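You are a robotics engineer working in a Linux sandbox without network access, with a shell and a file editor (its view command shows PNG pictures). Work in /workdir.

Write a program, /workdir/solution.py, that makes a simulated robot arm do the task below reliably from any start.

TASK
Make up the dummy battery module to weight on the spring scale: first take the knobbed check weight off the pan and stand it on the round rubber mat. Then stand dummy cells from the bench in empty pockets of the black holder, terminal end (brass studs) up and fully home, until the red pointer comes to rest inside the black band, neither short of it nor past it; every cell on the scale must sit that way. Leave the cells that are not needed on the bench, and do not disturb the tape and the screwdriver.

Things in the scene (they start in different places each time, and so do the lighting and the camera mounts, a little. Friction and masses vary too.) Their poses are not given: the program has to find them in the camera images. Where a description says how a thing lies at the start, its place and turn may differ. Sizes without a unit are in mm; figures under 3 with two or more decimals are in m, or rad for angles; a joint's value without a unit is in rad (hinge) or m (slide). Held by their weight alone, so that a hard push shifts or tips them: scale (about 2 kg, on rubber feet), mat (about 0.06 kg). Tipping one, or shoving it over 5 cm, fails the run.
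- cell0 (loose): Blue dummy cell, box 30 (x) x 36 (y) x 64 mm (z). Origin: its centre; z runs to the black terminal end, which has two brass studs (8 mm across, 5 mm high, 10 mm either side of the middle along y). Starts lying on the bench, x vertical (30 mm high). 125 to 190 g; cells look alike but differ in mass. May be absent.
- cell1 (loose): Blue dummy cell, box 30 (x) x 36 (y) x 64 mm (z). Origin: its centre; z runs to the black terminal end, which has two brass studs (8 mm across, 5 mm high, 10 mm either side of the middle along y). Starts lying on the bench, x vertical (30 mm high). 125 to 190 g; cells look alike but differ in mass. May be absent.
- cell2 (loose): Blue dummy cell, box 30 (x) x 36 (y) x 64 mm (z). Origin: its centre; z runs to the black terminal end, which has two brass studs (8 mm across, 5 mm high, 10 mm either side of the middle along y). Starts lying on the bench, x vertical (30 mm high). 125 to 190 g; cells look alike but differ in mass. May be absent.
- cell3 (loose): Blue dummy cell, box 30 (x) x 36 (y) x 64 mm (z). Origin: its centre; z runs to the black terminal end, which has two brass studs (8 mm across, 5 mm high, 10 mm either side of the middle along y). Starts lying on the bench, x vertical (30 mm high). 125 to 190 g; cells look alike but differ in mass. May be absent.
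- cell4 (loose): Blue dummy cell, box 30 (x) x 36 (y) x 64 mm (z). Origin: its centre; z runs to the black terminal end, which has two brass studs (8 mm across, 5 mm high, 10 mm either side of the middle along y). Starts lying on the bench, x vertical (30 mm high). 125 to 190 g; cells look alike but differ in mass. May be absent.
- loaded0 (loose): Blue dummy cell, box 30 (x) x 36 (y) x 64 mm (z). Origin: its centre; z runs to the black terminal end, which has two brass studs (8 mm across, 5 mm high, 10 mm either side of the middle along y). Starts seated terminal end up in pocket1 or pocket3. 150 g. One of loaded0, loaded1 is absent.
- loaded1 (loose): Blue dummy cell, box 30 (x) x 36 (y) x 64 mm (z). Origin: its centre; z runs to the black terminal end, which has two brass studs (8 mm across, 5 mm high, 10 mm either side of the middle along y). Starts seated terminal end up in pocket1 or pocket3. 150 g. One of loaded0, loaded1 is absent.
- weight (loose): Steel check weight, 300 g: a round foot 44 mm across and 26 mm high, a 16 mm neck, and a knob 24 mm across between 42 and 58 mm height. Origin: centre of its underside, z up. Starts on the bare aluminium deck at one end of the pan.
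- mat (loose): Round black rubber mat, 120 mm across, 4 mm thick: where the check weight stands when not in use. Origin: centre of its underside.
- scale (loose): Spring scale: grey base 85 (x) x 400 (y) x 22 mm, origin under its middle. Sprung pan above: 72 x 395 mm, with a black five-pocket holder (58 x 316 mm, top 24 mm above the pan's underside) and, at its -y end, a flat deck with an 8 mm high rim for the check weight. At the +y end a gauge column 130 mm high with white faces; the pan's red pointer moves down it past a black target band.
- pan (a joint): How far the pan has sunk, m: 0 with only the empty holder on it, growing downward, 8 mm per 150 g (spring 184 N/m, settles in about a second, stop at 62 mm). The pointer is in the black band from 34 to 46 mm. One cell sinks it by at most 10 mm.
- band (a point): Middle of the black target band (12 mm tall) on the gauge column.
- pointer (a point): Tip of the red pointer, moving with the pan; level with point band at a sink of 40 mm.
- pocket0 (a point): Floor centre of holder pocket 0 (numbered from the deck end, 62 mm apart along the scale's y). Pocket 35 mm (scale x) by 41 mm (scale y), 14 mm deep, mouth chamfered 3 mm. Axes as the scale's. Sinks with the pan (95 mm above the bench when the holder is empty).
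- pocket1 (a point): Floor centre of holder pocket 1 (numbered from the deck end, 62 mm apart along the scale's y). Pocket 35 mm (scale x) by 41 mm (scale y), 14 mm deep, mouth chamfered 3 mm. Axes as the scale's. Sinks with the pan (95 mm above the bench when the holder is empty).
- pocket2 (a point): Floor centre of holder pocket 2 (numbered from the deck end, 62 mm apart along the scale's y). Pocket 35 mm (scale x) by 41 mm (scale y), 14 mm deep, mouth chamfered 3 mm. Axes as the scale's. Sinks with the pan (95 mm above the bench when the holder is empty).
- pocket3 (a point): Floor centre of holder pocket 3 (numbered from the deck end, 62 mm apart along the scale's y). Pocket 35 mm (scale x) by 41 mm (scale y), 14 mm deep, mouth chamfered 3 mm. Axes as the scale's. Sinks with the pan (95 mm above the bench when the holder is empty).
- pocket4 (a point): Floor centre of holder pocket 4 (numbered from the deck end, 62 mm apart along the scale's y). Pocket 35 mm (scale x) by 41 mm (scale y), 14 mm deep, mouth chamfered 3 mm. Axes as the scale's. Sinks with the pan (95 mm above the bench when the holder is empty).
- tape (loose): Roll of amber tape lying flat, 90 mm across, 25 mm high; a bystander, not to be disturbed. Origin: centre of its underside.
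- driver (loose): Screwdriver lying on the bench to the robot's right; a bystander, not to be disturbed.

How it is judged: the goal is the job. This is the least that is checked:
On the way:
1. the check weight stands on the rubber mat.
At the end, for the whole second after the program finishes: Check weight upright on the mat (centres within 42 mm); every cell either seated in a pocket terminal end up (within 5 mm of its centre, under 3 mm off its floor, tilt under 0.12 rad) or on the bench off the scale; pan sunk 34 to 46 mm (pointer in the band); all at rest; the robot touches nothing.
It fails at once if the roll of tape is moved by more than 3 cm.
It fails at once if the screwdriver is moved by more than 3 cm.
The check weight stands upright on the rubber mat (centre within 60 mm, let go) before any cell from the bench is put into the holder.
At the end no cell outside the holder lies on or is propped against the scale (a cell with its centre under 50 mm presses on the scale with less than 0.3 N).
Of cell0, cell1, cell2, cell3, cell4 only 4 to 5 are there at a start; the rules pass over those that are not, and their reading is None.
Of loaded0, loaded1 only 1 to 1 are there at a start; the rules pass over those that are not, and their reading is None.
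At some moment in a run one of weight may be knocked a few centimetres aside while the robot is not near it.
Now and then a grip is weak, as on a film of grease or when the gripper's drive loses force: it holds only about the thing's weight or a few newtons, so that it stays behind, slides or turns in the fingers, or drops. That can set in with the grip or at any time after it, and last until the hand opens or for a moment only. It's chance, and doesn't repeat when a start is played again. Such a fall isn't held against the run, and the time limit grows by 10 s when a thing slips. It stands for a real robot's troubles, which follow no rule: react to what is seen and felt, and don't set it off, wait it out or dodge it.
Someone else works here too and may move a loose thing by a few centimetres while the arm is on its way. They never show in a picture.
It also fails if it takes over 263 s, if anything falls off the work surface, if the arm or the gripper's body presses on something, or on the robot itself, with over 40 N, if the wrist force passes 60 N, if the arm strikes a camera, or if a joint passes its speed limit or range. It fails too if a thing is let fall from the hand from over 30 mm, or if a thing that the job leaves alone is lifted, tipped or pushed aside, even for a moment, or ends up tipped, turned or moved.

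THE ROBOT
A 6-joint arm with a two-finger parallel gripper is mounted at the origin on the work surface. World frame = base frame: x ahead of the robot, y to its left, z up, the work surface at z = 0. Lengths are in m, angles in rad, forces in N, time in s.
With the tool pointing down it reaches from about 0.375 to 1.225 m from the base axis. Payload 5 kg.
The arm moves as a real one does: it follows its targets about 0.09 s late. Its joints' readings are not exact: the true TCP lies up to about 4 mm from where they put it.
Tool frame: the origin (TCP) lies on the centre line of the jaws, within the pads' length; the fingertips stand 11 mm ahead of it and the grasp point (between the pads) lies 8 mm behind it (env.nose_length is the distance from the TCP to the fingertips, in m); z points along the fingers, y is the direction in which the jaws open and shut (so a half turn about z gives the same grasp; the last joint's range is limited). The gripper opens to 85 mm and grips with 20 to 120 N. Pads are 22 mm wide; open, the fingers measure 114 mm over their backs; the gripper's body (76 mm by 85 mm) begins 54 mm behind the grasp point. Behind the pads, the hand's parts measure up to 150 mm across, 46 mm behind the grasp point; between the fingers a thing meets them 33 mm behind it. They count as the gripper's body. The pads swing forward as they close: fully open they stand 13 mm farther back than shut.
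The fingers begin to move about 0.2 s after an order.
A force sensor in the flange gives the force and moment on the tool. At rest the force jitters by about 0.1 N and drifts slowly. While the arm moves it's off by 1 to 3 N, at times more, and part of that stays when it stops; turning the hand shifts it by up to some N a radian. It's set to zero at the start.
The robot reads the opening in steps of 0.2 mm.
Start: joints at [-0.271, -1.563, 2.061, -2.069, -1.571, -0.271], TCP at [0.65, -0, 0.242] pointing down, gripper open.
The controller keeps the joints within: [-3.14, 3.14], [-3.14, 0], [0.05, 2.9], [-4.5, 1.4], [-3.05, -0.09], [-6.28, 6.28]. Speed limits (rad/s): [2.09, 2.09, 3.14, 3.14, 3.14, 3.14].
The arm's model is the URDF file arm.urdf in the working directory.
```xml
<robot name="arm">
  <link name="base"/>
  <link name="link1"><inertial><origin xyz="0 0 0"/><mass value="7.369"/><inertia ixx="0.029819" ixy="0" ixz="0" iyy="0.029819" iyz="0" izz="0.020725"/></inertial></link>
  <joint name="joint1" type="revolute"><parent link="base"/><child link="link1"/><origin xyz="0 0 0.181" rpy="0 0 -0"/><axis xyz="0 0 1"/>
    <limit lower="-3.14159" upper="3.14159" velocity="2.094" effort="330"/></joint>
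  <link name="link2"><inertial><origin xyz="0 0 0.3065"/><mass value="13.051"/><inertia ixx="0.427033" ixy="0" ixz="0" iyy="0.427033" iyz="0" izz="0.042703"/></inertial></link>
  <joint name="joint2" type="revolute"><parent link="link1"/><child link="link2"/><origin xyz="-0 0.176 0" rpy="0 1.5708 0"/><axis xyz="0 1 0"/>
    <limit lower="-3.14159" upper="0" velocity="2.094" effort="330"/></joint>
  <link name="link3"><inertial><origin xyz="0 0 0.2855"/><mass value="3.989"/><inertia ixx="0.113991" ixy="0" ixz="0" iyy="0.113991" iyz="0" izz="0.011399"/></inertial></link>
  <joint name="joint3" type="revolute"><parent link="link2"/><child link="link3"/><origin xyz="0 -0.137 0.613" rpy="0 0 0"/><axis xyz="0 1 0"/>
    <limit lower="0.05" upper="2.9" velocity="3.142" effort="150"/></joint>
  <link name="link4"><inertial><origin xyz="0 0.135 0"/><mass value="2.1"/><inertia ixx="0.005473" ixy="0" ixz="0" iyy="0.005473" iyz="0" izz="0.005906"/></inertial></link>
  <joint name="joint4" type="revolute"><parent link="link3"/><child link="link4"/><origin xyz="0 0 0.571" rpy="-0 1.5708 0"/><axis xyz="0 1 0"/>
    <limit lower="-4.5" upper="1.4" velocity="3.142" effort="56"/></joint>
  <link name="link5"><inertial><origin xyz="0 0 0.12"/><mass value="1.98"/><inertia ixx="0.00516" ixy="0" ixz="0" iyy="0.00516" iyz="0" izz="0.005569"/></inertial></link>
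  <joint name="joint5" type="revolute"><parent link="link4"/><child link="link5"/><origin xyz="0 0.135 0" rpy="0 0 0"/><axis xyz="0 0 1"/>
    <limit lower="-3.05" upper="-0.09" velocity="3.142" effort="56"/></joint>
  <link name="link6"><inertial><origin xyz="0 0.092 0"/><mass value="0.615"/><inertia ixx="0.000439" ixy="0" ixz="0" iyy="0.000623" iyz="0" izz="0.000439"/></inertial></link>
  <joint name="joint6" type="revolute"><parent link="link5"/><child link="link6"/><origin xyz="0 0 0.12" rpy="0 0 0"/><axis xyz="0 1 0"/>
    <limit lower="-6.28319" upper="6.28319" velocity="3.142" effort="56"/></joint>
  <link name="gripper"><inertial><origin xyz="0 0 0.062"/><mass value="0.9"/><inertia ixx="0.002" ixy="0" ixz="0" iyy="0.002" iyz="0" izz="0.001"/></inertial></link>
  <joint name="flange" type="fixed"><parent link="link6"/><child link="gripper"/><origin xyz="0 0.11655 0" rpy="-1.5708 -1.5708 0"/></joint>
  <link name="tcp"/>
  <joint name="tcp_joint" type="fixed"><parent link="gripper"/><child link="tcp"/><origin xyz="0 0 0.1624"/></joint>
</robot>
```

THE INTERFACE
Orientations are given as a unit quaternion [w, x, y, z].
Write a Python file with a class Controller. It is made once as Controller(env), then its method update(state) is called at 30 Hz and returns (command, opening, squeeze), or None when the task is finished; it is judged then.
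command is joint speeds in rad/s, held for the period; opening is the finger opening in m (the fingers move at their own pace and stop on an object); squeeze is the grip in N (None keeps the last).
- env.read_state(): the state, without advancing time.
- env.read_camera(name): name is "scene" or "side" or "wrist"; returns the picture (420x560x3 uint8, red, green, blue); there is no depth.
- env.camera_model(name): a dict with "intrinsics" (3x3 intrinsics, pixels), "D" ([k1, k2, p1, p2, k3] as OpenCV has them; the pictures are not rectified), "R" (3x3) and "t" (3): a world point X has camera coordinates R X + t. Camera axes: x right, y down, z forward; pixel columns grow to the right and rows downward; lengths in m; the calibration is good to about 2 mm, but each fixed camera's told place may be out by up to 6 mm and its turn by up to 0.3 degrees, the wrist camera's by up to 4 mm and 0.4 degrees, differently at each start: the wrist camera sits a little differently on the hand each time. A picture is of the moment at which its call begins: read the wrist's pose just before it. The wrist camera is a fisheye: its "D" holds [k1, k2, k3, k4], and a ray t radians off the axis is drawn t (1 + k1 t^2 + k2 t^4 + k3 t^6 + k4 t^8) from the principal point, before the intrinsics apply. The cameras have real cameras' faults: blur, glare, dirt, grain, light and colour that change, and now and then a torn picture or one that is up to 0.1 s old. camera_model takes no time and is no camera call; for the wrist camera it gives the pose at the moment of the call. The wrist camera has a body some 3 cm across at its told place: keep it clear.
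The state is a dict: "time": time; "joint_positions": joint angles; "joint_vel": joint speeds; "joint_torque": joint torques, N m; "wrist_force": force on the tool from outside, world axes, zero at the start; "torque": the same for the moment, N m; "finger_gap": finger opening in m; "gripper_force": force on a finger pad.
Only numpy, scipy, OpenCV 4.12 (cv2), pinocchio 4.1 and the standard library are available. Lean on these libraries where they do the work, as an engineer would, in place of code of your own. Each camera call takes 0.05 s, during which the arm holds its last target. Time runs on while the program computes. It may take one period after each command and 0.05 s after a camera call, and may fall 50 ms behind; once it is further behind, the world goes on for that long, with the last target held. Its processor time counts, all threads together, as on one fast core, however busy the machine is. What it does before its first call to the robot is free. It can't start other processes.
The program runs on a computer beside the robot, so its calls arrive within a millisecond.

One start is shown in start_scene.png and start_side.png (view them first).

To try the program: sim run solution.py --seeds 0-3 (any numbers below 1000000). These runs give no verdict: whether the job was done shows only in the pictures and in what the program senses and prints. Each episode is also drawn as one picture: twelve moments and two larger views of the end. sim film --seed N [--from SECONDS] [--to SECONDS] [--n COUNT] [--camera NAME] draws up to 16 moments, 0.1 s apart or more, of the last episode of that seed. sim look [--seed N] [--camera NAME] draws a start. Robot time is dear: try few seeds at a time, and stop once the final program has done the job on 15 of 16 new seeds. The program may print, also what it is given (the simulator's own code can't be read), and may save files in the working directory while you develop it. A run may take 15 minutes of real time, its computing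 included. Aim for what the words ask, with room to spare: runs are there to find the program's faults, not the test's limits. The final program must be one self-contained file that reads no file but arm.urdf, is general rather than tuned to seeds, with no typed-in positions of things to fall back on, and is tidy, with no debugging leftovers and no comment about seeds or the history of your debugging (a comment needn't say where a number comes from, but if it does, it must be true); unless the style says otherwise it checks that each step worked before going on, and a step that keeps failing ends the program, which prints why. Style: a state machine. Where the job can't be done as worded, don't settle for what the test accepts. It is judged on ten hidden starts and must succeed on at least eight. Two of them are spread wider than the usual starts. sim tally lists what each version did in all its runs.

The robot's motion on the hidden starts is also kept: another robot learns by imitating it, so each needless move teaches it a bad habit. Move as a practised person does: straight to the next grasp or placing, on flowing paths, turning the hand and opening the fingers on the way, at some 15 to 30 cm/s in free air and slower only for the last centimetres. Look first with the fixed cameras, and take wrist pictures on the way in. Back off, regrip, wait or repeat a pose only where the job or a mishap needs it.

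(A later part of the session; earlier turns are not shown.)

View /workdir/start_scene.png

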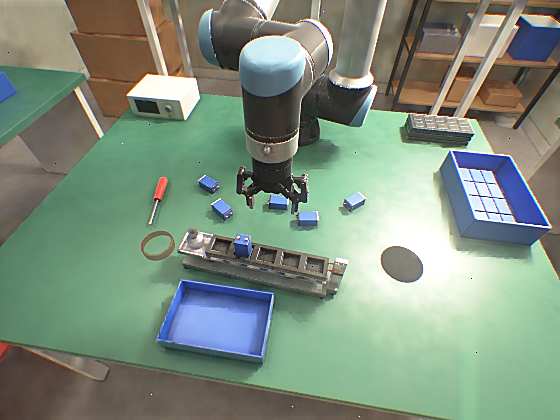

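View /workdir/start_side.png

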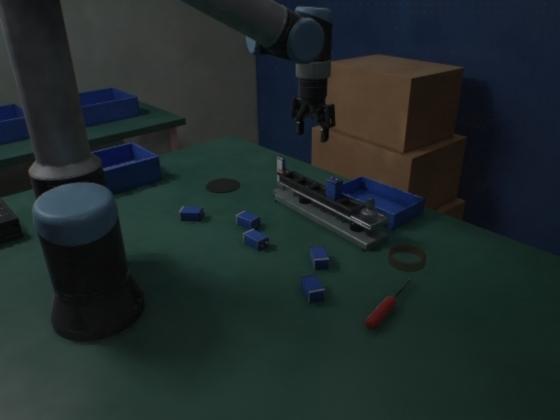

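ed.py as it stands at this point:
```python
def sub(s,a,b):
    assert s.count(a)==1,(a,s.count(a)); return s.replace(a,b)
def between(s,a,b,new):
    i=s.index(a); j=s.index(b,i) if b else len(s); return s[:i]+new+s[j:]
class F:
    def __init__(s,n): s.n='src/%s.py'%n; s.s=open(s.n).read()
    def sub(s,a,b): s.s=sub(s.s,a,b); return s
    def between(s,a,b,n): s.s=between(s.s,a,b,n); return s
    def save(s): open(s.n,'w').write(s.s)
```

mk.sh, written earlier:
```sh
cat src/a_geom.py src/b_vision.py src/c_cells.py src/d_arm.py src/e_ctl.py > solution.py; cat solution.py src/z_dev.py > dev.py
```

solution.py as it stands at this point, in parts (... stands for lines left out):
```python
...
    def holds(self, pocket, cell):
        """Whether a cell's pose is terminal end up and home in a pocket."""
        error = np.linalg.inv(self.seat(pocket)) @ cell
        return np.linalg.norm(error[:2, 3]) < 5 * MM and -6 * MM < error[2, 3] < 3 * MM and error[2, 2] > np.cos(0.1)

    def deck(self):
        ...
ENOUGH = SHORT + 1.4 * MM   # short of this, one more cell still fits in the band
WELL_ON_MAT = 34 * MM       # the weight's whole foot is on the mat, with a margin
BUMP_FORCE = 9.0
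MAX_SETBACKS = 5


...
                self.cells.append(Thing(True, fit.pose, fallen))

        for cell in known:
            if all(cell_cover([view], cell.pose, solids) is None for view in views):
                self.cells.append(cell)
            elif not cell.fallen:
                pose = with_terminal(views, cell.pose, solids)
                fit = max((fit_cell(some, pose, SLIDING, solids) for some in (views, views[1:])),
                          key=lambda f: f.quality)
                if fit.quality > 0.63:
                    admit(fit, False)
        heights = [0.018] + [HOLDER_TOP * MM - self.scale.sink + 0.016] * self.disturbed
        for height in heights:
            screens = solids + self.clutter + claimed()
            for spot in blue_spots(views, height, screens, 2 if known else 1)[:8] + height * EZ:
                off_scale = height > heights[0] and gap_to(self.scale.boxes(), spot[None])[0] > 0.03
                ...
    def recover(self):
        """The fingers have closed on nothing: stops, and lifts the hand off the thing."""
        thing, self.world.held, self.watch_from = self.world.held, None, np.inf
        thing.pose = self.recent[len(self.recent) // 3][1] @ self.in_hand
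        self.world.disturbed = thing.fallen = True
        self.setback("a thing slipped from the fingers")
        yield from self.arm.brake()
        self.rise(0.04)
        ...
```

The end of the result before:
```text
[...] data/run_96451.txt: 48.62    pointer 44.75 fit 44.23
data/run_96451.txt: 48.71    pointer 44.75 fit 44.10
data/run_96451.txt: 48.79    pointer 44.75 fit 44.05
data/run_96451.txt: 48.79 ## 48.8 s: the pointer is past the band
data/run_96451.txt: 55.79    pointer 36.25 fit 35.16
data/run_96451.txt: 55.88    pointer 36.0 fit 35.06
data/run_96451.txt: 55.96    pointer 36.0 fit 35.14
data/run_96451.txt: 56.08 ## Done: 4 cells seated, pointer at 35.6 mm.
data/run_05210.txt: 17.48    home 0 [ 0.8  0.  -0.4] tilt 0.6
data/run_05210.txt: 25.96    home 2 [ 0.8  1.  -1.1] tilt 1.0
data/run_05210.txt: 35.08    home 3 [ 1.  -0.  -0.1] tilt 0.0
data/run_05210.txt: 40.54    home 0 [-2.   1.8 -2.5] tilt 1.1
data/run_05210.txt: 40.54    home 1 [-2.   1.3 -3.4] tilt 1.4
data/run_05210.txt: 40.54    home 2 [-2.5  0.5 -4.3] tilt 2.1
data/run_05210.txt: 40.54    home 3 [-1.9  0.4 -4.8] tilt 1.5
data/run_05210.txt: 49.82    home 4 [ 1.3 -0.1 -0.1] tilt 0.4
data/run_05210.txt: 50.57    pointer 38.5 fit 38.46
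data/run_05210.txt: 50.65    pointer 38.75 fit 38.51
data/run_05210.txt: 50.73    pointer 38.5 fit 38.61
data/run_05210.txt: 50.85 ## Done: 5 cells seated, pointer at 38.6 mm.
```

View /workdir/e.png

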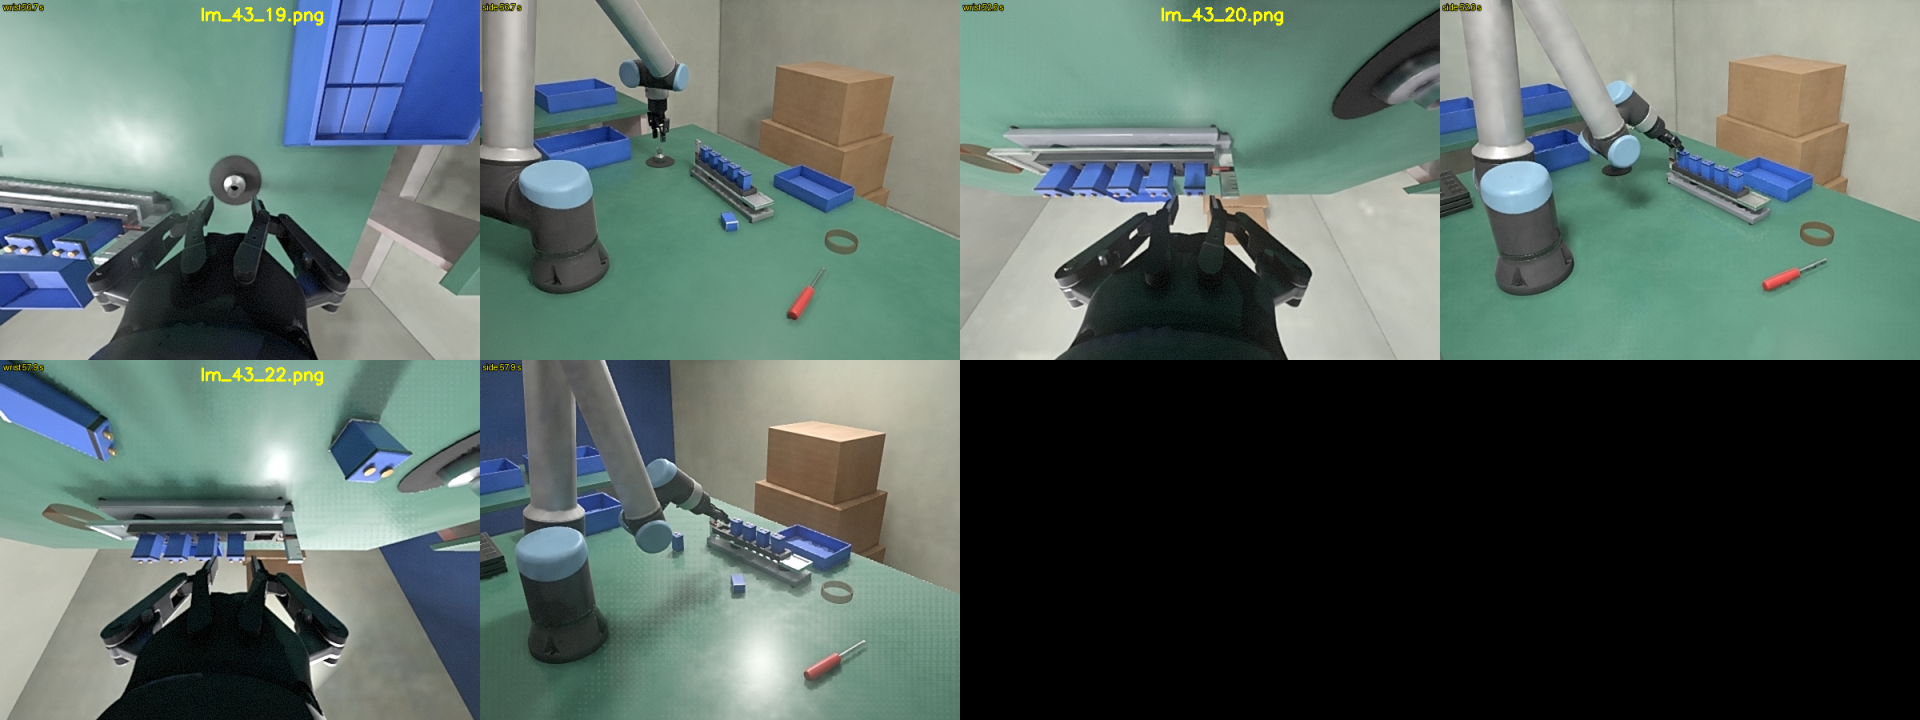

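```bash
cd /workdir && cat > p23.py <<'E'
from ed import *
a=F('a_geom')
a.sub("        return np.linalg.norm(error[:2, 3]) < 5 * MM and -6 * MM < error[2, 3] < 3 * MM and error[2, 2] > np.cos(0.1)","        return (np.linalg.norm(error[:2, 3]) < 5 * MM and -8 * MM < error[2, 3] < 5 * MM\n                and error[2, 2] > np.cos(0.1))").save()
e=F('e_ctl')
e.sub("""        for height in heights:
            screens""","""        if self.disturbed and len(self.cells) + len(self.seated) >= max(self.cell_count, FEWEST_CELLS):
            return
        for height in heights:
            screens""")
e.sub("MAX_SETBACKS = 5","FEWEST_CELLS = 5            # the seated one included\nMAX_SETBACKS = 5")
e.sub("""        thing.pose = self.recent[len(self.recent) // 3][1] @ self.in_hand
        self.world.disturbed = thing.fallen = True
""","""        lost_at = self.recent[len(self.recent) // 3][1] @ self.in_hand
        self.world.disturbed = True
        if thing.is_cell:
            self.world.cells.append(thing)    # it may have stayed where it lay
        else:
            thing.pose, thing.fallen = lost_at, True
""")
e.sub("""            if all(cell_cover([view], cell.pose, solids) is None for view in views):
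                self.cells.append(cell)
            elif not cell.fallen:
""","""            if cell.fallen:
                continue
            if all(cell_cover([view], cell.pose, solids) is None for view in views):
                self.cells.append(cell)
            else:
""")
e.save()
E
python3 p23.py; sh mk.sh; python3 -m pyflakes solution.py; awk 'length>120{print FILENAME":"FNR": "length}' src/[a-e]_*.py; python3 - <<'E'
import re,collections
s=open('/workdir/solution.py').read()
c=collections.Counter(re.findall(r'[A-Za-z_]\w*',s)); print([n for n in set(re.findall(r'def (\w+)|^([A-Z_, ]+) =',s,re.M)) for n in re.findall(r'\w+',''.join(n)) if c[n]<2])
E
cat src/e_ctl.py | head -c 29500
```

```bash
cd /workdir && sleep 2; tail -c +29501 src/e_ctl.py
```

```text
['update']

# -------------------------------------------------------------------------- state machine

FIRM, GENTLE = 50.0, 20.0   # squeezes: for carrying, and while the thing may touch the bench
HOVER = 26 * MM             # a cell waits this far over its seat, 12 mm clear of the holder
AIM_BIAS = 1.5 * MM         # a pocket lies this much farther off than the wrist camera makes it
CELL_SINK = 8.4 * MM        # what an average cell adds
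WEIGHT_SINK = 0.3 * SINK_PER_KG
START_SINK = 0.45 * SINK_PER_KG
SHORT, PAST = BAND_SINK - BAND_HALF, BAND_SINK + BAND_HALF
ENOUGH = SHORT + 1.4 * MM   # short of this, one more cell still fits in the band
WELL_ON_MAT = 34 * MM       # the weight's whole foot is on the mat, with a margin
BUMP_FORCE = 9.0
FEWEST_CELLS = 5            # the seated one included
MAX_SETBACKS = 5


class GiveUp(Exception):
    pass


class World:
    """What is known of the things on the bench, and the ways to bring it up to date."""

    def __init__(self, scale):
        self.scale = scale
        self.mat = self.weight = self.held = None
        self.cells, self.seated, self.clutter = [], [], []    # cells: those that lie loose
        self.cell_count = 0
        self.gauged = False       # the pointer has been read since the load last changed
        self.disturbed = False    # after a mishap cells may lie anyhow and anywhere

    def free_pockets(self):
        return [pocket for pocket in range(5) if pocket not in self.seated]

    def add_sink(self, change):
        self.set_sink(self.scale.sink + change)
        self.gauged = False

    def set_sink(self, sink):
        self.scale = replace(self.scale, sink=sink)

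    def scale_boxes(self):
        return self.scale.boxes() + [cell_box(self.scale.seat(p)) for p in self.seated]

    def solids(self, but=None):
        things = [t for t in [self.weight, *self.cells] if t and t is not but and t is not self.held]
        return self.scale_boxes() + [b for thing in things for b in thing.boxes()]

    def obstacles(self, but=None):
        studs = [b for p in self.seated for b in stud_boxes(self.scale.seat(p))]
        return self.solids(but) + studs + self.clutter

    def near_side(self):
        """The direction across the scale that points to the robot."""
        across = self.scale.pose[:3, 0]
        return -np.sign(across @ self.scale.pose[:3, 3]) * across

    def mat_box(self):
        return box(self.mat, (-55, 55), (-55, 55), (0, 4))

    def on_scale(self, thing):
        """Whether a thing lies on the scale or may be propped against it."""
        R, height = thing.pose[:3, :3], thing.pose[2, 3]
        if thing.is_cell and np.abs(R[2]).max() > np.cos(4 * DEG) and height < half_height(R) + 6 * MM:
            return False
        points = np.concatenate([outline(b, 0.012) for b in thing.boxes()])
        return gap_to(self.scale_boxes(), points).min() < 5 * MM

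    def weight_is_on_mat(self):
        return stands(self.weight.pose) and distance(self.weight.pose, self.mat) < WELL_ON_MAT

    def sight_scale(self, view, extra_sink=0.0, shift=2.5, give=2.5):
        """The scale as a wrist picture has it, the arm's errors included, and the fit's quality."""
        expected = replace(self.scale, sink=self.scale.sink + extra_sink)
        return fit_scale([view], expected, self.seated, freedom((shift, shift, shift), (0.2, 0.2, 0.5), give))

    def scale_has_moved(self, views):
        near, quality = fit_scale(views, self.scale, self.seated, freedom((2, 2, 1), (0, 0, 0.5), 1))
        far, better = fit_scale(views, self.scale, self.seated, freedom((14, 14, 1), (0, 0, 3), 1))
        return max(quality, better) < 0.4 or (better > quality + 0.04 and distance(near.pose, far.pose) > 6 * MM)

    def find_scale(self, views):
        """Finds the scale and the pan's height afresh; whether that worked."""
        if self.scale_has_moved(views):
            rough, _ = find_scale(views, self.scale.sink)
            scale, quality = fit_scale(views, rough, self.seated, freedom((3, 3, 0), (0, 0, 1), 2))
            if quality < 0.45:
                return False
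            self.scale = scale
        fits = [fit_scale(views, replace(self.scale, sink=sink), self.seated, freedom((2, 2, 1), (0, 0, 0.5), 4))
                for sink in np.arange(8, 60, 8) * MM]
        scale, quality = max(fits, key=lambda fit: fit[1])
        if not self.gauged or abs(scale.sink - self.scale.sink) > 4 * MM:
            self.add_sink(scale.sink - self.scale.sink)
        return quality > 0.45

    def blue_pockets(self, views):
        return [p for p in range(5) if (cell_cover(views, self.scale.seat(p), self.scale.boxes()) or 0) > 0]

    def find_seated(self, views):
        """Lists the pockets in which a cell is home."""
        filled, self.seated = self.blue_pockets(views), []
        for pocket in filled:
            solids = self.scale.boxes() + [cell_box(self.scale.seat(p)) for p in filled if p != pocket]
            fit = fit_cell(views, self.scale.seat(pocket), SEATING, solids)
            if fit.quality > 0.5 and self.scale.holds(pocket, fit.pose):
                self.seated.append(pocket)

    def find_cells(self, views):
        """Lists the cells that are not seated: first where they were, then wherever blue is left."""
        solids = self.scale_boxes() + (self.weight.boxes() if self.weight else [])
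        known, self.cells = self.cells, []

        def claimed():
            return [cell_box(cell.pose) for cell in self.cells]

        def admit(fit, fallen):
            covers = [cell_cover([view], fit.pose, solids + self.clutter, claimed()) for view in views]
            covers = sorted([cover for cover in covers if cover is not None] or [0])[-2:]
            apart = gap_to(claimed() + solids + self.clutter, fit.pose[None, :3, 3])[0] > 8 * MM
            if apart and fit.quality > 0.55 and covers[0] > -0.2 and covers[-1] > 0.4:
                self.cells.append(Thing(True, fit.pose, fallen))

        for cell in known:
            if cell.fallen:
                continue
            if all(cell_cover([view], cell.pose, solids) is None for view in views):
                self.cells.append(cell)
            else:
                pose = with_terminal(views, cell.pose, solids)
                fit = max((fit_cell(some, pose, SLIDING, solids) for some in (views, views[1:])),
                          key=lambda f: f.quality)
                if fit.quality > 0.63:
                    admit(fit, False)
        heights = [0.018] + [HOLDER_TOP * MM - self.scale.sink + 0.016] * self.disturbed
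        if self.disturbed and len(self.cells) + len(self.seated) >= max(self.cell_count, FEWEST_CELLS):
            return
        for height in heights:
            screens = solids + self.clutter + claimed()
            for spot in blue_spots(views, height, screens, 2 if known else 1)[:8] + height * EZ:
                off_scale = height > heights[0] and gap_to(self.scale.boxes(), spot[None])[0] > 0.03
                taken = claimed() + self.clutter + [cell_box(self.scale.seat(p)) for p in self.seated]
                if off_scale or gap_to([BENCH, *taken], spot[None])[0] < 10 * MM:
                    continue
                if self.disturbed:
                    admit(self.search_fallen(views, spot, solids, claimed()), True)
                else:
                    trials = resting_trials(spot * [1, 1, 0], [FLAT], 0.02, 0.005)
                    admit(search_cell(views, trials, SLIDING, solids, claimed(), 2), False)
        self.cell_count = max(self.cell_count, len(self.cells) + len(self.seated))

    def search_fallen(self, views, centre, solids, claimed):
        """A cell in any attitude; one resting squarely on the bench or the holder is likelier."""
        on_holder = centre[2] > 0.045 and gap_to(self.scale.boxes(), centre[None])[0] < 0.04
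        level = centre * [1, 1, 0] + on_holder * (HOLDER_TOP * MM - self.scale.sink) * EZ
        square = search_cell(views, resting_trials(level, CELL_RESTS, 0.025, 0.005), SLIDING, solids, claimed, 2)
        middle = square.pose[:3, 3]
        if gap_to(solids + claimed + self.clutter, middle[None])[0] > 0.04:
            return square
        askew = search_cell(views, askew_trials(middle, 0.016, 0.008), TUMBLING, solids, claimed, 6)
        lowest = outline(cell_box(askew.pose))[:, 2].min()
        return askew if askew.quality > square.quality + 0.06 and lowest > -4 * MM else square

    def search_weight(self, views, spots, reach, lying=False):
        """The weight on the deck or near one of some bench points, or None."""
        solids, deck = self.solids(self.weight), self.scale.deck()
        grounds = [spot * [1, 1, 0] + (np.linalg.norm(spot[:2] - self.mat[:2, 3]) < MAT_RADIUS) * MAT_TOP * EZ
                   for spot in spots]
        fits = [locate_weight(views, frame(ground), reach, solids) for ground in grounds]
        if any(np.linalg.norm(spot[:2] - deck[:2, 3]) < 0.06 for spot in spots):
            fits.append(locate_weight(views, deck, 0.021, solids))
        for ground in grounds if lying else ():
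            if any(fit.quality > 0.68 for fit in fits):
                break
            for yaw in np.arange(0, 360, 20) * DEG:
                pose = frame(ground, turn(EZ, yaw)) @ TIPPED
                fits.append(locate_weight(views, pose, min(reach, 0.018), solids))
        fits = [fit for fit in fits if fit.edges > 8 and gap_to(solids, apply(fit.pose, 13 * MM * EZ)[None])[0] > 0.01]
        fit = max(fits, key=lambda f: f.quality + 0.05 * stands(f.pose), default=None)
        if fit and fit.quality + 0.05 * stands(fit.pose) > 0.6:
            return Thing(False, fit.pose, not stands(fit.pose))
        return None

    def find_mat(self, views):
        mat = fit_mat(views, self.mat, self.solids())
        if mat.quality < 0.55:
            mat = fit_mat(views, find_mat(views), self.solids())
        if mat.quality > 0.5:
            self.mat = mat.pose

    def find_weight_at_mat(self, views):
        """Finds the mat and the weight standing on or by it; whether that worked.  Both are taken
        from the same picture, so that the camera's errors cancel."""
        sights = []
        for view in views:
            mat = fit_mat([view], self.mat, self.solids(self.weight))
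            weight = locate_weight([view], shifted(mat.pose, MAT_TOP * EZ), 0.07, self.solids(self.weight))
            if min(mat.quality, weight.quality) > 0.6 and min(mat.edges, weight.edges) > 6:
                sights.append((mat, weight))
        if sights:
            mat, weight = max(sights, key=lambda sight: sight[1].quality)
            self.mat, self.weight = mat.pose, Thing(False, weight.pose)
        return bool(sights)

    def find_weight(self, views):
        """Finds the weight after a fall; whether that worked."""
        if self.find_weight_at_mat(views):
            return True
        self.find_mat(views)
        last, mat = self.weight.pose[:3, 3] * [1, 1, 0], self.mat[:3, 3]
        solids = self.solids(self.weight) + self.clutter
        grey = [spot for spot in grey_spots(views, solids) if np.linalg.norm(spot - last) < 0.3
                and np.linalg.norm(spot - mat) > 0.045 and gap_to(solids, spot[None])[0] > 0.012]
        tiles = grid(span(1, 1), span(1, 1), [0.0])
        found = (self.search_weight(views, last + 0.05 * tiles, 0.026)
                 or self.search_weight(views, grey[:3], 0.02, lying=True))
        if not found and np.linalg.norm(last - mat) < 0.2:
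            found = self.search_weight(views, mat + 0.03 * tiles, 0.02, lying=True)
        self.weight = found or self.weight
        return bool(found)

    def follow(self, view, thing):
        """A thing's pose if it is still about where it was, or None."""
        solids = self.solids(thing)
        if not thing.is_cell:
            fit = locate_weight([view], thing.pose, 0.012, solids)
            return fit.pose if fit.quality > 0.55 else None
        fit = fit_cell([view], thing.pose, freedom((3.5, 3.5, 1.5), (0, 0, 5)), solids)
        cover = cell_cover([view], fit.pose, solids) or 0
        if cover > -0.3 and fit.quality > (0.5 if cover > 0.7 else 0.62):
            return with_terminal([view], fit.pose, solids)
        return None

    def search(self, view, thing):
        """A thing's pose after a wider search in a wrist picture, or None."""
        centre = thing.pose[:3, 3]
        if not thing.is_cell:
            centre = apply(thing.pose, 20 * MM * EZ)
            found = self.search_weight([view], [centre], 0.06, thing.fallen)
            return found and found.pose
        solids = self.scale_boxes()
        claimed = [cell_box(cell.pose) for cell in self.cells if cell is not thing]
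        if thing.fallen:
            fit = self.search_fallen([view], centre, solids, claimed)
        else:
            trials = resting_trials(centre * [1, 1, 0], [FLAT], 0.06, 0.006)
            fit = search_cell([view], trials, SLIDING, solids, claimed)
        if fit.quality > 0.55 and (cell_cover([view], fit.pose, solids, claimed) or 0) > -0.3:
            return fit.pose
        return None

    def resting_poses(self, held_pose):
        """Where and how the held thing could be put down, best first."""
        if not self.held.is_cell:
            poses = [frame(self.mat[:3, 3] + MAT_TOP * EZ, turn(EZ, a * DEG)) for a in range(0, 360, 15)]
            return sorted(poses, key=lambda T: angle_between(T, held_pose))
        spots = MAP[::4, ::4].reshape(-1, 3) + 0.015 * EZ
        radius = np.linalg.norm(spots, axis=1)
        room = np.minimum(gap_to(self.obstacles() + [self.mat_box()], spots),
                          gap_to(self.scale.boxes(), spots) - 0.03)
        merit = np.minimum(room, 0.08) * 6 - np.linalg.norm(spots - held_pose[:3, 3], axis=1)
        usable = (room > 0.045) & (radius > 0.45) & (radius < np.linalg.norm(self.scale.pose[:3, 3]))
        spots = spots[usable][np.argsort(-merit[usable])][:12:4] * [1, 1, 0]
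        rests = [(FLAT, 0), (FLAT @ turn(EZ, np.pi), 0), (UPRIGHT, 0.5),
                 (ON_SIDE, 5), (ON_SIDE @ turn(EZ, np.pi), 5)]
        options = []
        for (rest, cost), yaw, spot in itertools.product(rests, np.arange(0, 360, 30) * DEG, spots):
            pose = frame(spot + half_height(rest) * EZ, turn(EZ, yaw) @ rest)
            along = pose[:3, 1 if rest is UPRIGHT else 2] @ self.scale.pose[:3, 1]
            options.append((cost + 3 * (1 - abs(along)) + 0.3 * angle_between(pose, held_pose), pose))
        return [pose for _, pose in sorted(options, key=lambda option: option[0])]


class Controller:
    """Each state is a generator that yields once a period and returns the next state.

    first_look -> choose -> reach -> grip -> carry -> seat -> weigh -> choose
                    |                    `-> put_down -> choose
                    |-> read_gauge -> choose
                    `-> inspect -> end

    A thing lost from the hand interrupts any state with recover, a bump with back_off; these and
    every failed check lead, by stand_back if a better view is needed, to survey and choose.
    """

    def __init__(self, env):
        self.env = env
        self.state = env.read_state()
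        self.arm = Arm(self.state["joint_positions"])
        wrist = env.camera_model("wrist")
        eye = -np.array(wrist["R"]).T @ np.array(wrist["t"])
        self.planner = Planner(self.arm, apply(np.linalg.inv(self.arm.path.goal), eye))
        self.opening, self.squeeze = WIDEST, GENTLE
        self.pad_force = 0.0        # what the pads should be pressing with by now
        self.camera_offset = {}
        self.world = self.target = self.grasp = self.pocket = None
        self.in_hand = None         # the held thing's pose in the tool's frame
        self.in_hand_spread = 0.0   # how well that is known, mm
        self.slipped = False        # the pads' force has sagged since it was measured
        self.recent = deque(maxlen=10)
        self.watch_from = np.inf    # from this time on the hand should touch nothing
        self.enough = ENOUGH
        self.tries = 0              # failed ones, to seat the held cell
        self.setbacks = Counter()
        self.activity = self.first_look()

    def update(self, state):
        self.state = state
        self.recent.append((np.array(state["wrist_force"]), self.arm.path.pose()))
        if self.world and self.world.held:
            self.pad_force = min(max(self.pad_force, state["gripper_force"]), self.squeeze)
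            self.slipped |= state["gripper_force"] < 0.7 * self.pad_force
            if state["finger_gap"] < 0.5 * self.grasp.width:
                self.enter(self.recover)
        if state["time"] > self.watch_from and self.is_bumped():
            self.enter(self.back_off)
        try:
            while True:
                try:
                    next(self.activity)
                    return self.arm.command(), self.opening, self.squeeze
                except StopIteration as finished:
                    if finished.value is None:
                        return None
                    self.enter(finished.value)
        except GiveUp as reason:
            print(f"Stopped: {reason}.")
            return None

    def enter(self, state):
        self.activity = state()

    def setback(self, what):
        print(f"{self.state['time']:.1f} s: {what}")
        self.setbacks[what] += 1
        if self.setbacks[what] > MAX_SETBACKS:
            raise GiveUp(f"{what}, {self.setbacks[what]} times")

    # ---- sensing

    def force(self):
        return self.recent[-1][0]

    def is_bumped(self):
        forces = np.array([force for force, _ in self.recent])
        return len(forces) > 7 and (np.linalg.norm(forces[-2:] - forces[-8:-4].mean(0), axis=1) > BUMP_FORCE).all()

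    def look(self, name="wrist"):
        state = self.env.read_state()
        model = self.env.camera_model(name)
        picture = self.env.read_camera(name)
        joints = np.array(state["joint_positions"])
        tool = self.arm.tool(joints)
        view = View(name, model, picture, tool, hand_boxes(tool, state["finger_gap"]) + self.arm.links(joints))
        view.correct(self.camera_offset.get(name, 0))
        return view

    def look_around(self):
        return [self.look(name) for name in ("wrist", "scene", "side")]

    def with_load(self, view):
        """The view, knowing that the held thing hides part of it."""
        view.robot += self.world.held.boxes(view.tool @ self.in_hand)
        return view

    def measure_held(self, view):
        """Measures how the held thing sits between the fingers; whether that worked."""
        fit = (self.fit_held_cell if self.world.held.is_cell else self.fit_held_weight)(view)
        if fit is None:
            return False
        self.in_hand = np.linalg.inv(view.tool) @ fit.pose
        self.slipped, self.pad_force = False, 0.0
        return True

    def has_shifted(self, before, length, angle):
        if distance(before, self.in_hand) < length and angle_between(before, self.in_hand) < angle:
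            return False
        self.setback("a thing shifted in the fingers")
        return True

    def fit_held_weight(self, view):
        axes, pose = view.tool[:3, :3], view.tool @ self.in_hand
        fits = [fit_edges([view], weight_model(()), shifted(pose, -slide * MM * EZ),
                          freedom((2, 0.5, 2), (0, 3 * self.slipped, 0), axes=axes))
                for slide in (0, 6, 12, 18)]
        return max((fit for fit in fits if fit.quality > 0.55), key=lambda fit: fit.quality, default=None)

    def fit_held_cell(self, view):
        """The cell is taken to sit as before unless the picture says plainly otherwise: its
        distance from the camera is hard to see."""
        axes, pose = view.tool[:3, :3], view.tool @ self.in_hand
        sliding = freedom((3, 1, 3), (0.5, 4, 0.5), axes=axes)
        firm = fit_cell([view], pose, freedom([self.in_hand_spread] * 3, (0.4, 0.4, 0.4), axes=axes))
        weak = self.slipped or self.state["gripper_force"] < 0.7 * self.squeeze
        to_beat = held_merit(view, firm) + (2 if weak else 3.5)
        fit = fit_cell([view], pose, sliding)
        if held_merit(view, fit) < to_beat:
            fit = firm
        if fit is not firm or fit.quality < 0.62 or (cell_cover([view], fit.pose) or 0) < 0.3:
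            found = search_held(view, pose, sliding)
            if held_merit(view, found) > max(held_merit(view, fit), to_beat) + 1:
                fit = found
        self.in_hand_spread = 0.4 if fit is firm else 1.0
        return fit if fit.quality > (0.52 if fit is firm else 0.6) else None

    # ---- moving

    def wait(self, seconds):
        end = self.state["time"] + seconds
        while self.state["time"] < end:
            yield

    def until_left(self, seconds):
        while self.arm.path.remaining > seconds:
            yield

    def settle(self):
        yield from self.until_left(0)
        yield from self.wait(ARM_LAG)

    def travel(self, goal, entries=()):
        """Sets off for a goal on a clear route; whether there is one."""
        held = self.world.held.boxes(self.in_hand) if self.world.held else ()
        points = self.planner.load(self.state["finger_gap"] if held else self.opening, held)
        entries = [0 * EZ, *entries, 0.04 * EZ, 0.1 * EZ]
        path = self.planner.route(goal, points, self.world.obstacles(), entries)
        if path:
            self.arm.path, self.watch_from = path, self.state["time"] + 0.6
        return bool(path)

    def stop_dead(self):
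        self.arm.stop_at(self.arm.tool(np.array(self.state["joint_positions"])))

    def guarded(self, limit, left=0.0):
        """Follows the path, but stops dead if the force changes by a limit; whether it did."""
        before, self.watch_from = self.force(), np.inf
        while self.arm.path.remaining > left:
            yield
            if np.linalg.norm(self.force() - before) > limit:
                self.stop_dead()
                return True
        return False

    def release(self, opening):
        self.world.held, self.opening, self.squeeze = None, min(opening, WIDEST), GENTLE
        end = self.state["time"] + 1.0
        while self.state["finger_gap"] < self.opening - 2 * MM and self.state["time"] < end:
            yield

    def withdraw(self):
        self.arm.path.add(backed_off(self.arm.path.goal, STANDOFF), 0.8)

    def rise(self, height):
        self.arm.path.add(shifted(self.arm.path.goal, height * EZ), 0.75)

    def seating_pose(self, scale):
        """The tool's pose with the held cell home in the chosen pocket, or None if the cell sits
        in the fingers in a way that does not allow it."""
        tool = np.linalg.inv(self.in_hand)
        if abs(tool[1, 1]) < 0.95 or tool[2, 3] < 3 * MM:
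            return None
        tools = [scale.seat(self.pocket) @ frame(rotation=turn(EZ, a)) @ tool for a in (0, np.pi)]
        tools.sort(key=lambda T: angle_between(T, self.arm.path.goal) + 2 * unit(T[:2, 3]) @ T[:2, 0])
        points, offset = self.planner.load(self.grasp.width), (self.world.scale.pan - scale.pan)[:3, 3]
        return next((T for T in tools if lean(T) < MAX_LEAN + 3 * DEG and self.planner.room_at(
            [shifted(P, offset) for P in (shifted(T, HOVER * EZ), T, lifted_off(T))],
            points, self.world.obstacles()) > 2 * MM), None)

    # ---- states

    def first_look(self):
        """Finds everything, and corrects the cameras' told places on the fingers and the scale."""
        self.camera_offset = {}
        views = wrist, *fixed = self.look_around()
        offset, quality = fit_mount(wrist, self.state["finger_gap"])
        self.camera_offset["wrist"] = offset * (quality > 0.6)
        wrist.correct(self.camera_offset["wrist"])
        world = self.world = World(find_scale(views, START_SINK)[0])
        world.seated = world.blue_pockets(views)
        world.scale, quality = fit_scale([wrist], world.scale, world.seated, freedom((3, 3, 1), (0, 0, 0.6)))
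        for name, view in zip(("scene", "side"), fixed):
            seen, agreement = fit_scale([view], world.scale, world.seated, freedom((5, 5, 4)))
            quality = min(quality, agreement + 0.15)
            self.camera_offset[name] = view.R @ (world.scale.pose - seen.pose)[:3, 3]
            view.correct(self.camera_offset[name])
        mat = fit_mat(views, find_mat(views))
        world.mat = mat.pose
        weight = locate_weight(views, world.scale.deck(), 0.021, world.scale_boxes())
        if min(quality, mat.quality, weight.quality + 0.1) < 0.5 or len(world.seated) != 1:
            self.setback("the scale, the weight or the mat was not found")
            yield from self.wait(0.2)
            return self.first_look
        world.weight = Thing(False, weight.pose)
        world.find_cells(views)
        world.clutter = find_clutter(views, world.solids() + [world.mat_box()])
        return self.choose

    def choose(self):
        """Decides what to fetch next, and how."""
        world = self.world
        free, sink = world.free_pockets(), world.scale.sink
        strays = [cell for cell in world.cells if world.on_scale(cell)]
        if not world.weight_is_on_mat():
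            wanted = [world.weight]
        elif strays:
            wanted = strays
        elif sink > ENOUGH - 3 * MM and not world.gauged:
            return self.read_gauge
        elif sink > PAST - 0.3 * MM:
            self.setback("the pointer is past the band")
            self.enough = SHORT + 0.3 * MM
            wanted = [Thing(True, world.scale.seat(world.seated.pop()))]
            world.cells += wanted
        elif sink < self.enough and free and world.cells:
            wanted = world.cells
        elif sink < SHORT:
            self.setback("the pointer is short of the band and no cell or pocket is left")
            world.disturbed = True
            return self.stand_back
        else:
            return self.inspect
        hand = self.arm.path.goal
        seat = world.scale.seat(free[0]) if free else hand

        def detour(thing):
            return 4 * (distance(hand, thing.pose) + distance(thing.pose, seat)) + thing.fallen

        plans = []
        for thing in sorted(wanted, key=detour):
            if plans and detour(thing) + 0.5 > min(plans)[0]:
                break
            yield
            grasp = self.planner.grasp(thing, world.obstacles(thing), hand)
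            if grasp:
                plans.append((detour(thing) + grasp.cost, len(plans), thing, grasp))
        if not plans:
            self.setback("there is no room for a grasp")
            world.disturbed = wanted[0].fallen = True
            return self.stand_back
        _, _, self.target, self.grasp = min(plans)
        return self.reach

    def reach(self):
        """Brings the open fingers around the target, aiming by a wrist picture on the way in."""
        world, thing, grasp = self.world, self.target, self.grasp
        aim = thing.pose @ grasp.tool
        if not self.travel(backed_off(aim, STANDOFF), [0.05 * world.near_side(), -0.08 * aim[:3, 2]]):
            self.setback("there is no clear way to a grasp")
            return self.stand_back
        yield from self.until_left(max(self.arm.path.remaining - 0.6, 0.9))
        self.opening = grasp.opening
        pose = None
        if not thing.fallen:
            yield from self.until_left(0.3)
            self.arm.path.add(aim, 1.15, overlap=0.3)
            yield from self.until_left(0.88)
            pose = world.follow(self.look(), thing)
            if pose is None:
                yield from self.arm.brake()
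        flowing = pose is not None
        if not flowing:
            yield from self.settle()
            pose = world.search(self.look(), thing)
        if pose is None:
            self.setback("a thing was not where it had been seen")
            world.disturbed = thing.fallen = True
            return self.stand_back
        thing.pose = pose
        if not thing.is_cell and world.weight_is_on_mat():
            yield from self.arm.brake()
            return self.choose
        tool = min((pose @ frame(rotation=turn(EZ, a)) @ grasp.tool for a in (0, np.pi)),
                   key=lambda T: angle_between(T, aim))
        if distance(tool, aim) > 9 * MM or angle_between(tool, aim) > 12 * DEG:
            yield from self.arm.brake()
            self.setback("a thing had moved")
            return self.choose
        self.in_hand = np.linalg.inv(tool) @ pose
        self.arm.path.add(tool, 0.5 if flowing else 1.0, overlap=np.inf)
        if (yield from self.guarded(10, left=0.15)):
            self.setback("the fingers met something on the way in")
            world.disturbed = thing.fallen = True
            self.withdraw()
            return self.survey
        return self.grip

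    def grip(self):
        """Closes the fingers, checks the width and starts the lift."""
        world, thing = self.world, self.target
        self.opening, self.squeeze = 0.0, GENTLE
        yield from self.until_left(0)
        end = self.state["time"] + 1.5
        while self.state["time"] < end and (self.state["gripper_force"] < 0.7 * GENTLE
                                            and self.state["finger_gap"] > 0.5 * self.grasp.width):
            yield
        self.squeeze = FIRM
        yield from self.wait(0.06)
        if abs(self.state["finger_gap"] - self.grasp.width + MM) > 3.5 * MM:
            self.setback("th
```

```text
e fingers did not close on the thing")
            world.disturbed = thing.fallen = True
            yield from self.release(max(self.grasp.opening, self.state["finger_gap"] + 8 * MM))
            self.withdraw()
            return self.survey
        if thing.is_cell:
            world.cells.remove(thing)
        world.held, self.in_hand_spread, self.slipped = thing, 2.0, thing.fallen
        self.pad_force, self.tries = 0.0, 0
        on_pan = world.on_scale(thing) and thing.pose[2, 3] > 0.04
        if on_pan:
            world.add_sink(-CELL_SINK if thing.is_cell else -WEIGHT_SINK)
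        self.rise(0.05 if on_pan else 0.04)
        return self.carry if thing.is_cell else self.put_down

    def carry(self):
        """Turns the cell upright on the way to a pocket.  The holder is filled from the deck end,
        which keeps the gauge in sight."""
        world = self.world
        free = world.free_pockets()
        if not free or self.tries > 2 or world.scale.sink >= self.enough or not world.weight_is_on_mat():
            return self.put_down
        self.pocket = free[0]
        goal = self.seating_pose(world.scale)
        if goal is None:
            return self.put_down
        hover, across = shifted(goal, HOVER * EZ), world.scale.pose[:3, 0]
        back = -np.sign(across @ goal[:3, 2]) * across
        if not any(self.travel(shifted(hover, short * back + above * EZ), [0.04 * back])
                   for short, above in ((0.04, 0.008), (0.02, 0.02), (0, 0.03))):
            self.setback("there is no clear way to the pocket")
            return self.put_down
        yield from self.until_left(0.35)
        self.arm.path.add(hover, 0.8, overlap=0.35)
        yield from self.until_left(0.62)
        before = self.in_hand
        self.measure_held(self.look())
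        if self.has_shifted(before, 7 * MM, 10 * DEG):
            yield from self.arm.brake()
            return self.carry
        if world.scale_has_moved([self.with_load(self.look("scene"))]):
            yield from self.arm.brake()
            self.setback("the scale had moved")
            world.find_scale([self.with_load(view) for view in self.look_around()])
            return self.carry
        return self.seat

    def seat(self):
        """Lines the cell up with its pocket, both seen in one picture, and presses it home."""
        world = self.world
        yield from self.settle()
        goals = []
        for _ in range(6):
            view = self.look()
            measured = self.measure_held(view)
            seen, quality = world.sight_scale(self.with_load(view), give=1.5)
            if measured and quality > 0.4:
                goals.append(self.seating_pose(seen))
                if goals[-1] is None:
                    self.rise(0.02)
                    yield from self.until_left(0.2)
                    return self.put_down
                if len(goals) > 1 and np.linalg.norm((goals[-1] - goals[-2])[:3, 3] * [1, 1, 0.4]) < 1.2 * MM:
                    break
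            yield
        else:
            self.setback("the cell and its pocket were not seen clearly")
            self.tries += 1
            self.rise(0.03)
            yield from self.settle()
            world.find_scale([self.with_load(view) for view in self.look_around()])
            return self.carry
        world.set_sink(seen.sink)
        beyond = (AIM_BIAS + (0, 1.5, -1.5)[self.tries % 3] * MM) * unit((goals[-1][:3, 3] - view.eye) * [1, 1, 0])
        goal = shifted(goals[-1], (goals[-2] - goals[-1])[:3, 3] / 2 + beyond)
        hover = shifted(goal, HOVER * EZ)
        if distance(hover, view.tool) > 9 * MM or angle_between(hover, view.tool) > 8 * DEG:
            self.setback("the cell was not over its pocket")
            self.rise(max(hover[2, 3] - view.tool[2, 3], 0) + 5 * MM)
            return self.seat if self.travel(hover) else self.put_down
        self.arm.path.add(hover, 0.4)
        self.arm.path.add(shifted(goal, -CELL_SINK * EZ), 1.0, overlap=0.32)
        while self.arm.path.pose()[2, 3] > hover[2, 3] - 8 * MM:
            yield
            if self.slipped:
                self.setback("the grip weakened over the pocket")
                yield from self.arm.brake()
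                self.arm.path.add(shifted(hover, 5 * MM * EZ), 0.5)
                return self.seat
        jammed = yield from self.guarded(9)
        if not jammed:
            # A cell caught on the rim has pushed the pan down by the pocket's depth too.
            view = self.with_load(self.look())
            sights = [world.sight_scale(view, CELL_SINK + extra) for extra in (0, 7 * MM, 14 * MM)]
            jammed = max(sights, key=lambda sight: sight[1])[0].sink > seen.sink + CELL_SINK + 5 * MM
        if jammed:
            self.setback("the cell did not go into its pocket")
            self.tries += 1
            self.arm.path.add(shifted(hover, 5 * MM * EZ), 0.8)
            return self.seat if self.tries < 3 else self.put_down
        yield from self.release(self.grasp.width + 8 * MM)
        return self.weigh

    def weigh(self):
        """Backs away, checking that the cell stayed home and that the pan took its weight."""
        world = self.world
        self.arm.path.add(lifted_off(self.arm.path.goal), 0.8)
        yield from self.until_left(0.58)
        others = list(world.seated)
        world.seated.append(self.pocket)
        world.add_sink(CELL_SINK)
        view = self.look()
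        seen, quality = world.sight_scale(view, shift=3.5)
        fit = fit_cell([view], seen.seat(self.pocket), SEATING,
                       seen.boxes() + [cell_box(seen.seat(p)) for p in others])
        if (quality < 0.4 or fit.quality < 0.55 or not seen.holds(self.pocket, fit.pose)
                or abs(seen.sink - world.scale.sink) > 5 * MM):
            self.setback("a cell was not seen to stay home")
            world.disturbed = True
            return self.survey
        world.set_sink(seen.sink)
        return self.choose

    def read_gauge(self):
        """Reads the pointer against the band until it has come to rest; the pan's height above
        the base serves as a check, and in its stead where the column is hidden."""
        world = self.world
        x, y, z = apply(np.linalg.inv(world.scale.pose) @ self.arm.path.goal, self.planner.camera.pose[:3, 3])
        if not (0.09 < abs(x) < 0.25 and -0.09 < y < 0.25 and z < 0.3):
            self.travel(backed_off(tool_over(world.scale.seat(3)[:3, 3], world.near_side(), 50 * DEG), 0.09))
        yield from self.settle()
        readings = []
        for _ in range(20):
            view = self.look()
            seen, quality = world.sight_scale(view)
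            if quality > 0.4:
                sink = read_pointer(view, seen, [cell_box(seen.seat(p)) for p in world.seated])
                agrees = sink is not None and abs(sink - seen.sink) < 3 * MM
                readings.append((sink + seen.sink) / 2 if agrees else seen.sink)
            if len(readings) > 2 and np.ptp(readings[-3:]) < (0.6 + 0.1 * len(readings)) * MM:
                world.set_sink(np.median(readings[-5:]))
                world.gauged = True
                return self.choose
            yield
        self.setback("the gauge could not be read")
        return self.stand_back

    def put_down(self):
        """Stands the weight on the mat, or lays a cell on the bench to be gripped afresh."""
        world, thing = self.world, self.world.held
        points, near = self.planner.load(self.grasp.opening), 4 * MM
        for pose in world.resting_poses(self.arm.path.goal @ self.in_hand):
            goal = pose @ np.linalg.inv(self.in_hand)
            if (lean(goal) < MAX_LEAN
                    and self.planner.room_at([goal, backed_off(goal, STANDOFF)], points, world.obstacles()) > 3 * MM
                    and self.travel(shifted(goal, 0.04 * EZ), [0.07 * world.near_side()])):
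                break
        else:
            raise GiveUp("there is no room to put down what the hand holds")
        yield from self.until_left(0.3)
        self.arm.path.add(shifted(goal, near * EZ), 0.85, overlap=0.3)
        yield from self.until_left(0.62)
        view, before = self.look(), self.in_hand
        self.measure_held(view)
        if self.has_shifted(before, 22 * MM, 8 * DEG):
            yield from self.arm.brake()
            return self.put_down
        if not thing.is_cell:
            mat = fit_mat([self.with_load(view)], world.mat)
            if mat.quality < 0.6:
                yield from self.arm.brake()
                self.setback("the mat was not where it had been seen")
                world.find_mat([self.with_load(view) for view in self.look_around()])
                return self.put_down
            pose, world.mat = shifted(pose, (mat.pose - world.mat)[:3, 3]), mat.pose
        aim, goal = goal, pose @ np.linalg.inv(self.in_hand)
        doubt = 7 * near if self.slipped else near
        self.arm.path.add(shifted(goal, doubt * EZ), 0.5 + 8 * np.linalg.norm((goal - aim)[:2, 3]), overlap=np.inf)
        self.squeeze = GENTLE
        if not (yield from self.guarded(5, left=0.25)):
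            self.arm.path.add(shifted(goal, -MM * EZ), (1.6 if thing.is_cell else 1.0) * doubt / near, overlap=0.25)
            yield from self.guarded(3.5)
        self.arm.path.add(shifted(self.arm.path.goal, 0.3 * MM * EZ), 0.1)
        place = (self.arm.path.goal @ self.in_hand)[:3, 3] * [1, 1, 0] + pose[2, 3] * EZ
        thing.pose, thing.fallen = frame(place, pose[:3, :3]), False
        world.held, self.opening = None, self.grasp.opening
        yield from self.until_left(0)
        if thing.is_cell:
            self.setback("a cell had to be put down on the bench")
            world.cells.append(thing)
        elif len(world.seated) == 1:
            world.find_cells(self.look_around())    # the arm now hides none of them
        yield from self.release(self.opening)
        self.withdraw()
        yield from self.until_left(0.62)
        if world.follow(self.look(), thing) is None:
            self.setback("a thing did not stay as it was put down")
            world.disturbed = thing.fallen = True
            return self.survey
        return self.choose

    def inspect(self):
        """The last check, with the hand clear: the weight may have been knocked meanwhile."""
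        world = self.world
        yield from self.settle()
        views = self.look_around()
        seen, _ = fit_scale(views, world.scale, world.seated, freedom((2, 2, 1), (0, 0, 0.5), 5))
        if abs(seen.sink - world.scale.sink) > 4 * MM or not set(world.seated) <= set(world.blue_pockets(views)):
            self.setback("the holder is not as it was left")
            world.disturbed = True
            return self.stand_back
        if not world.find_weight_at_mat(views):
            self.setback("the weight was not seen on the mat")
            world.weight.fallen = True
            return self.stand_back
        if not world.weight_is_on_mat():
            self.setback("the weight had been knocked aside")
            return self.choose
        print(f"Done: {len(world.seated)} cells seated, pointer at {world.scale.sink / MM:.1f} mm.")
        return None

    def recover(self):
        """The fingers have closed on nothing: stops, and lifts the hand off the thing."""
        thing, self.world.held, self.watch_from = self.world.held, None, np.inf
        lost_at = self.recent[len(self.recent) // 3][1] @ self.in_hand
        self.world.disturbed = True
        if thing.is_cell:
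            self.world.cells.append(thing)    # it may have stayed where it lay
        else:
            thing.pose, thing.fallen = lost_at, True
        self.setback("a thing slipped from the fingers")
        yield from self.arm.brake()
        self.rise(0.04)
        yield from self.until_left(0.3)
        self.opening = self.grasp.opening
        return self.survey

    def back_off(self):
        """Something was touched in what should be free air: retraces the last of the path."""
        self.watch_from, self.world.disturbed = np.inf, True
        self.stop_dead()
        self.arm.path.add(self.recent[0][1], 0.6)
        self.setback("the hand bumped into something")
        self.rise(0.04)
        yield from self.settle()
        if not self.world.held:
            return self.survey
        self.world.find_scale([self.with_load(view) for view in self.look_around()])
        if not self.world.held.is_cell:
            return self.put_down
        self.slipped = True
        self.measure_held(self.look())
        return self.carry

    def stand_back(self):
        """Lifts the hand to look down on the scale, from another side each time."""
        here, scale = self.arm.path.goal, self.world.scale.pose
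        self.arm.path.add(frame(np.r_[here[:2, 3], max(here[2, 3], 0.2)], here[:3, :3]))
        side = 0.12 * (-1) ** self.setbacks.total()
        place = scale[:3, 3] - 0.03 * unit(scale[:3, 3]) + side * scale[:3, 1] + 0.26 * EZ
        self.travel(tool_over(place, unit(here[:3, 0] * [1, 1, 0]), 0))
        yield from self.until_left(0)
        return self.survey

    def survey(self):
        """Finds everything again after a mishap, once it has come to rest."""
        world = self.world
        yield from self.until_left(0)
        yield from self.wait(0.3)
        views = self.look_around()
        if not world.find_scale(views):
            self.setback("the scale was not found")
            return self.stand_back
        world.find_seated(views)
        world.find_cells(views)
        if world.weight.fallen and not world.find_weight(views):
            self.setback("the weight was not found")
            return self.stand_back
        count = len(world.cells) + len(world.seated)
        if count < world.cell_count and self.setbacks["a cell is missing"] < 2:
            self.setback("a cell is missing")
            return self.stand_back
        world.cell_count = count
        return self.choose
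```

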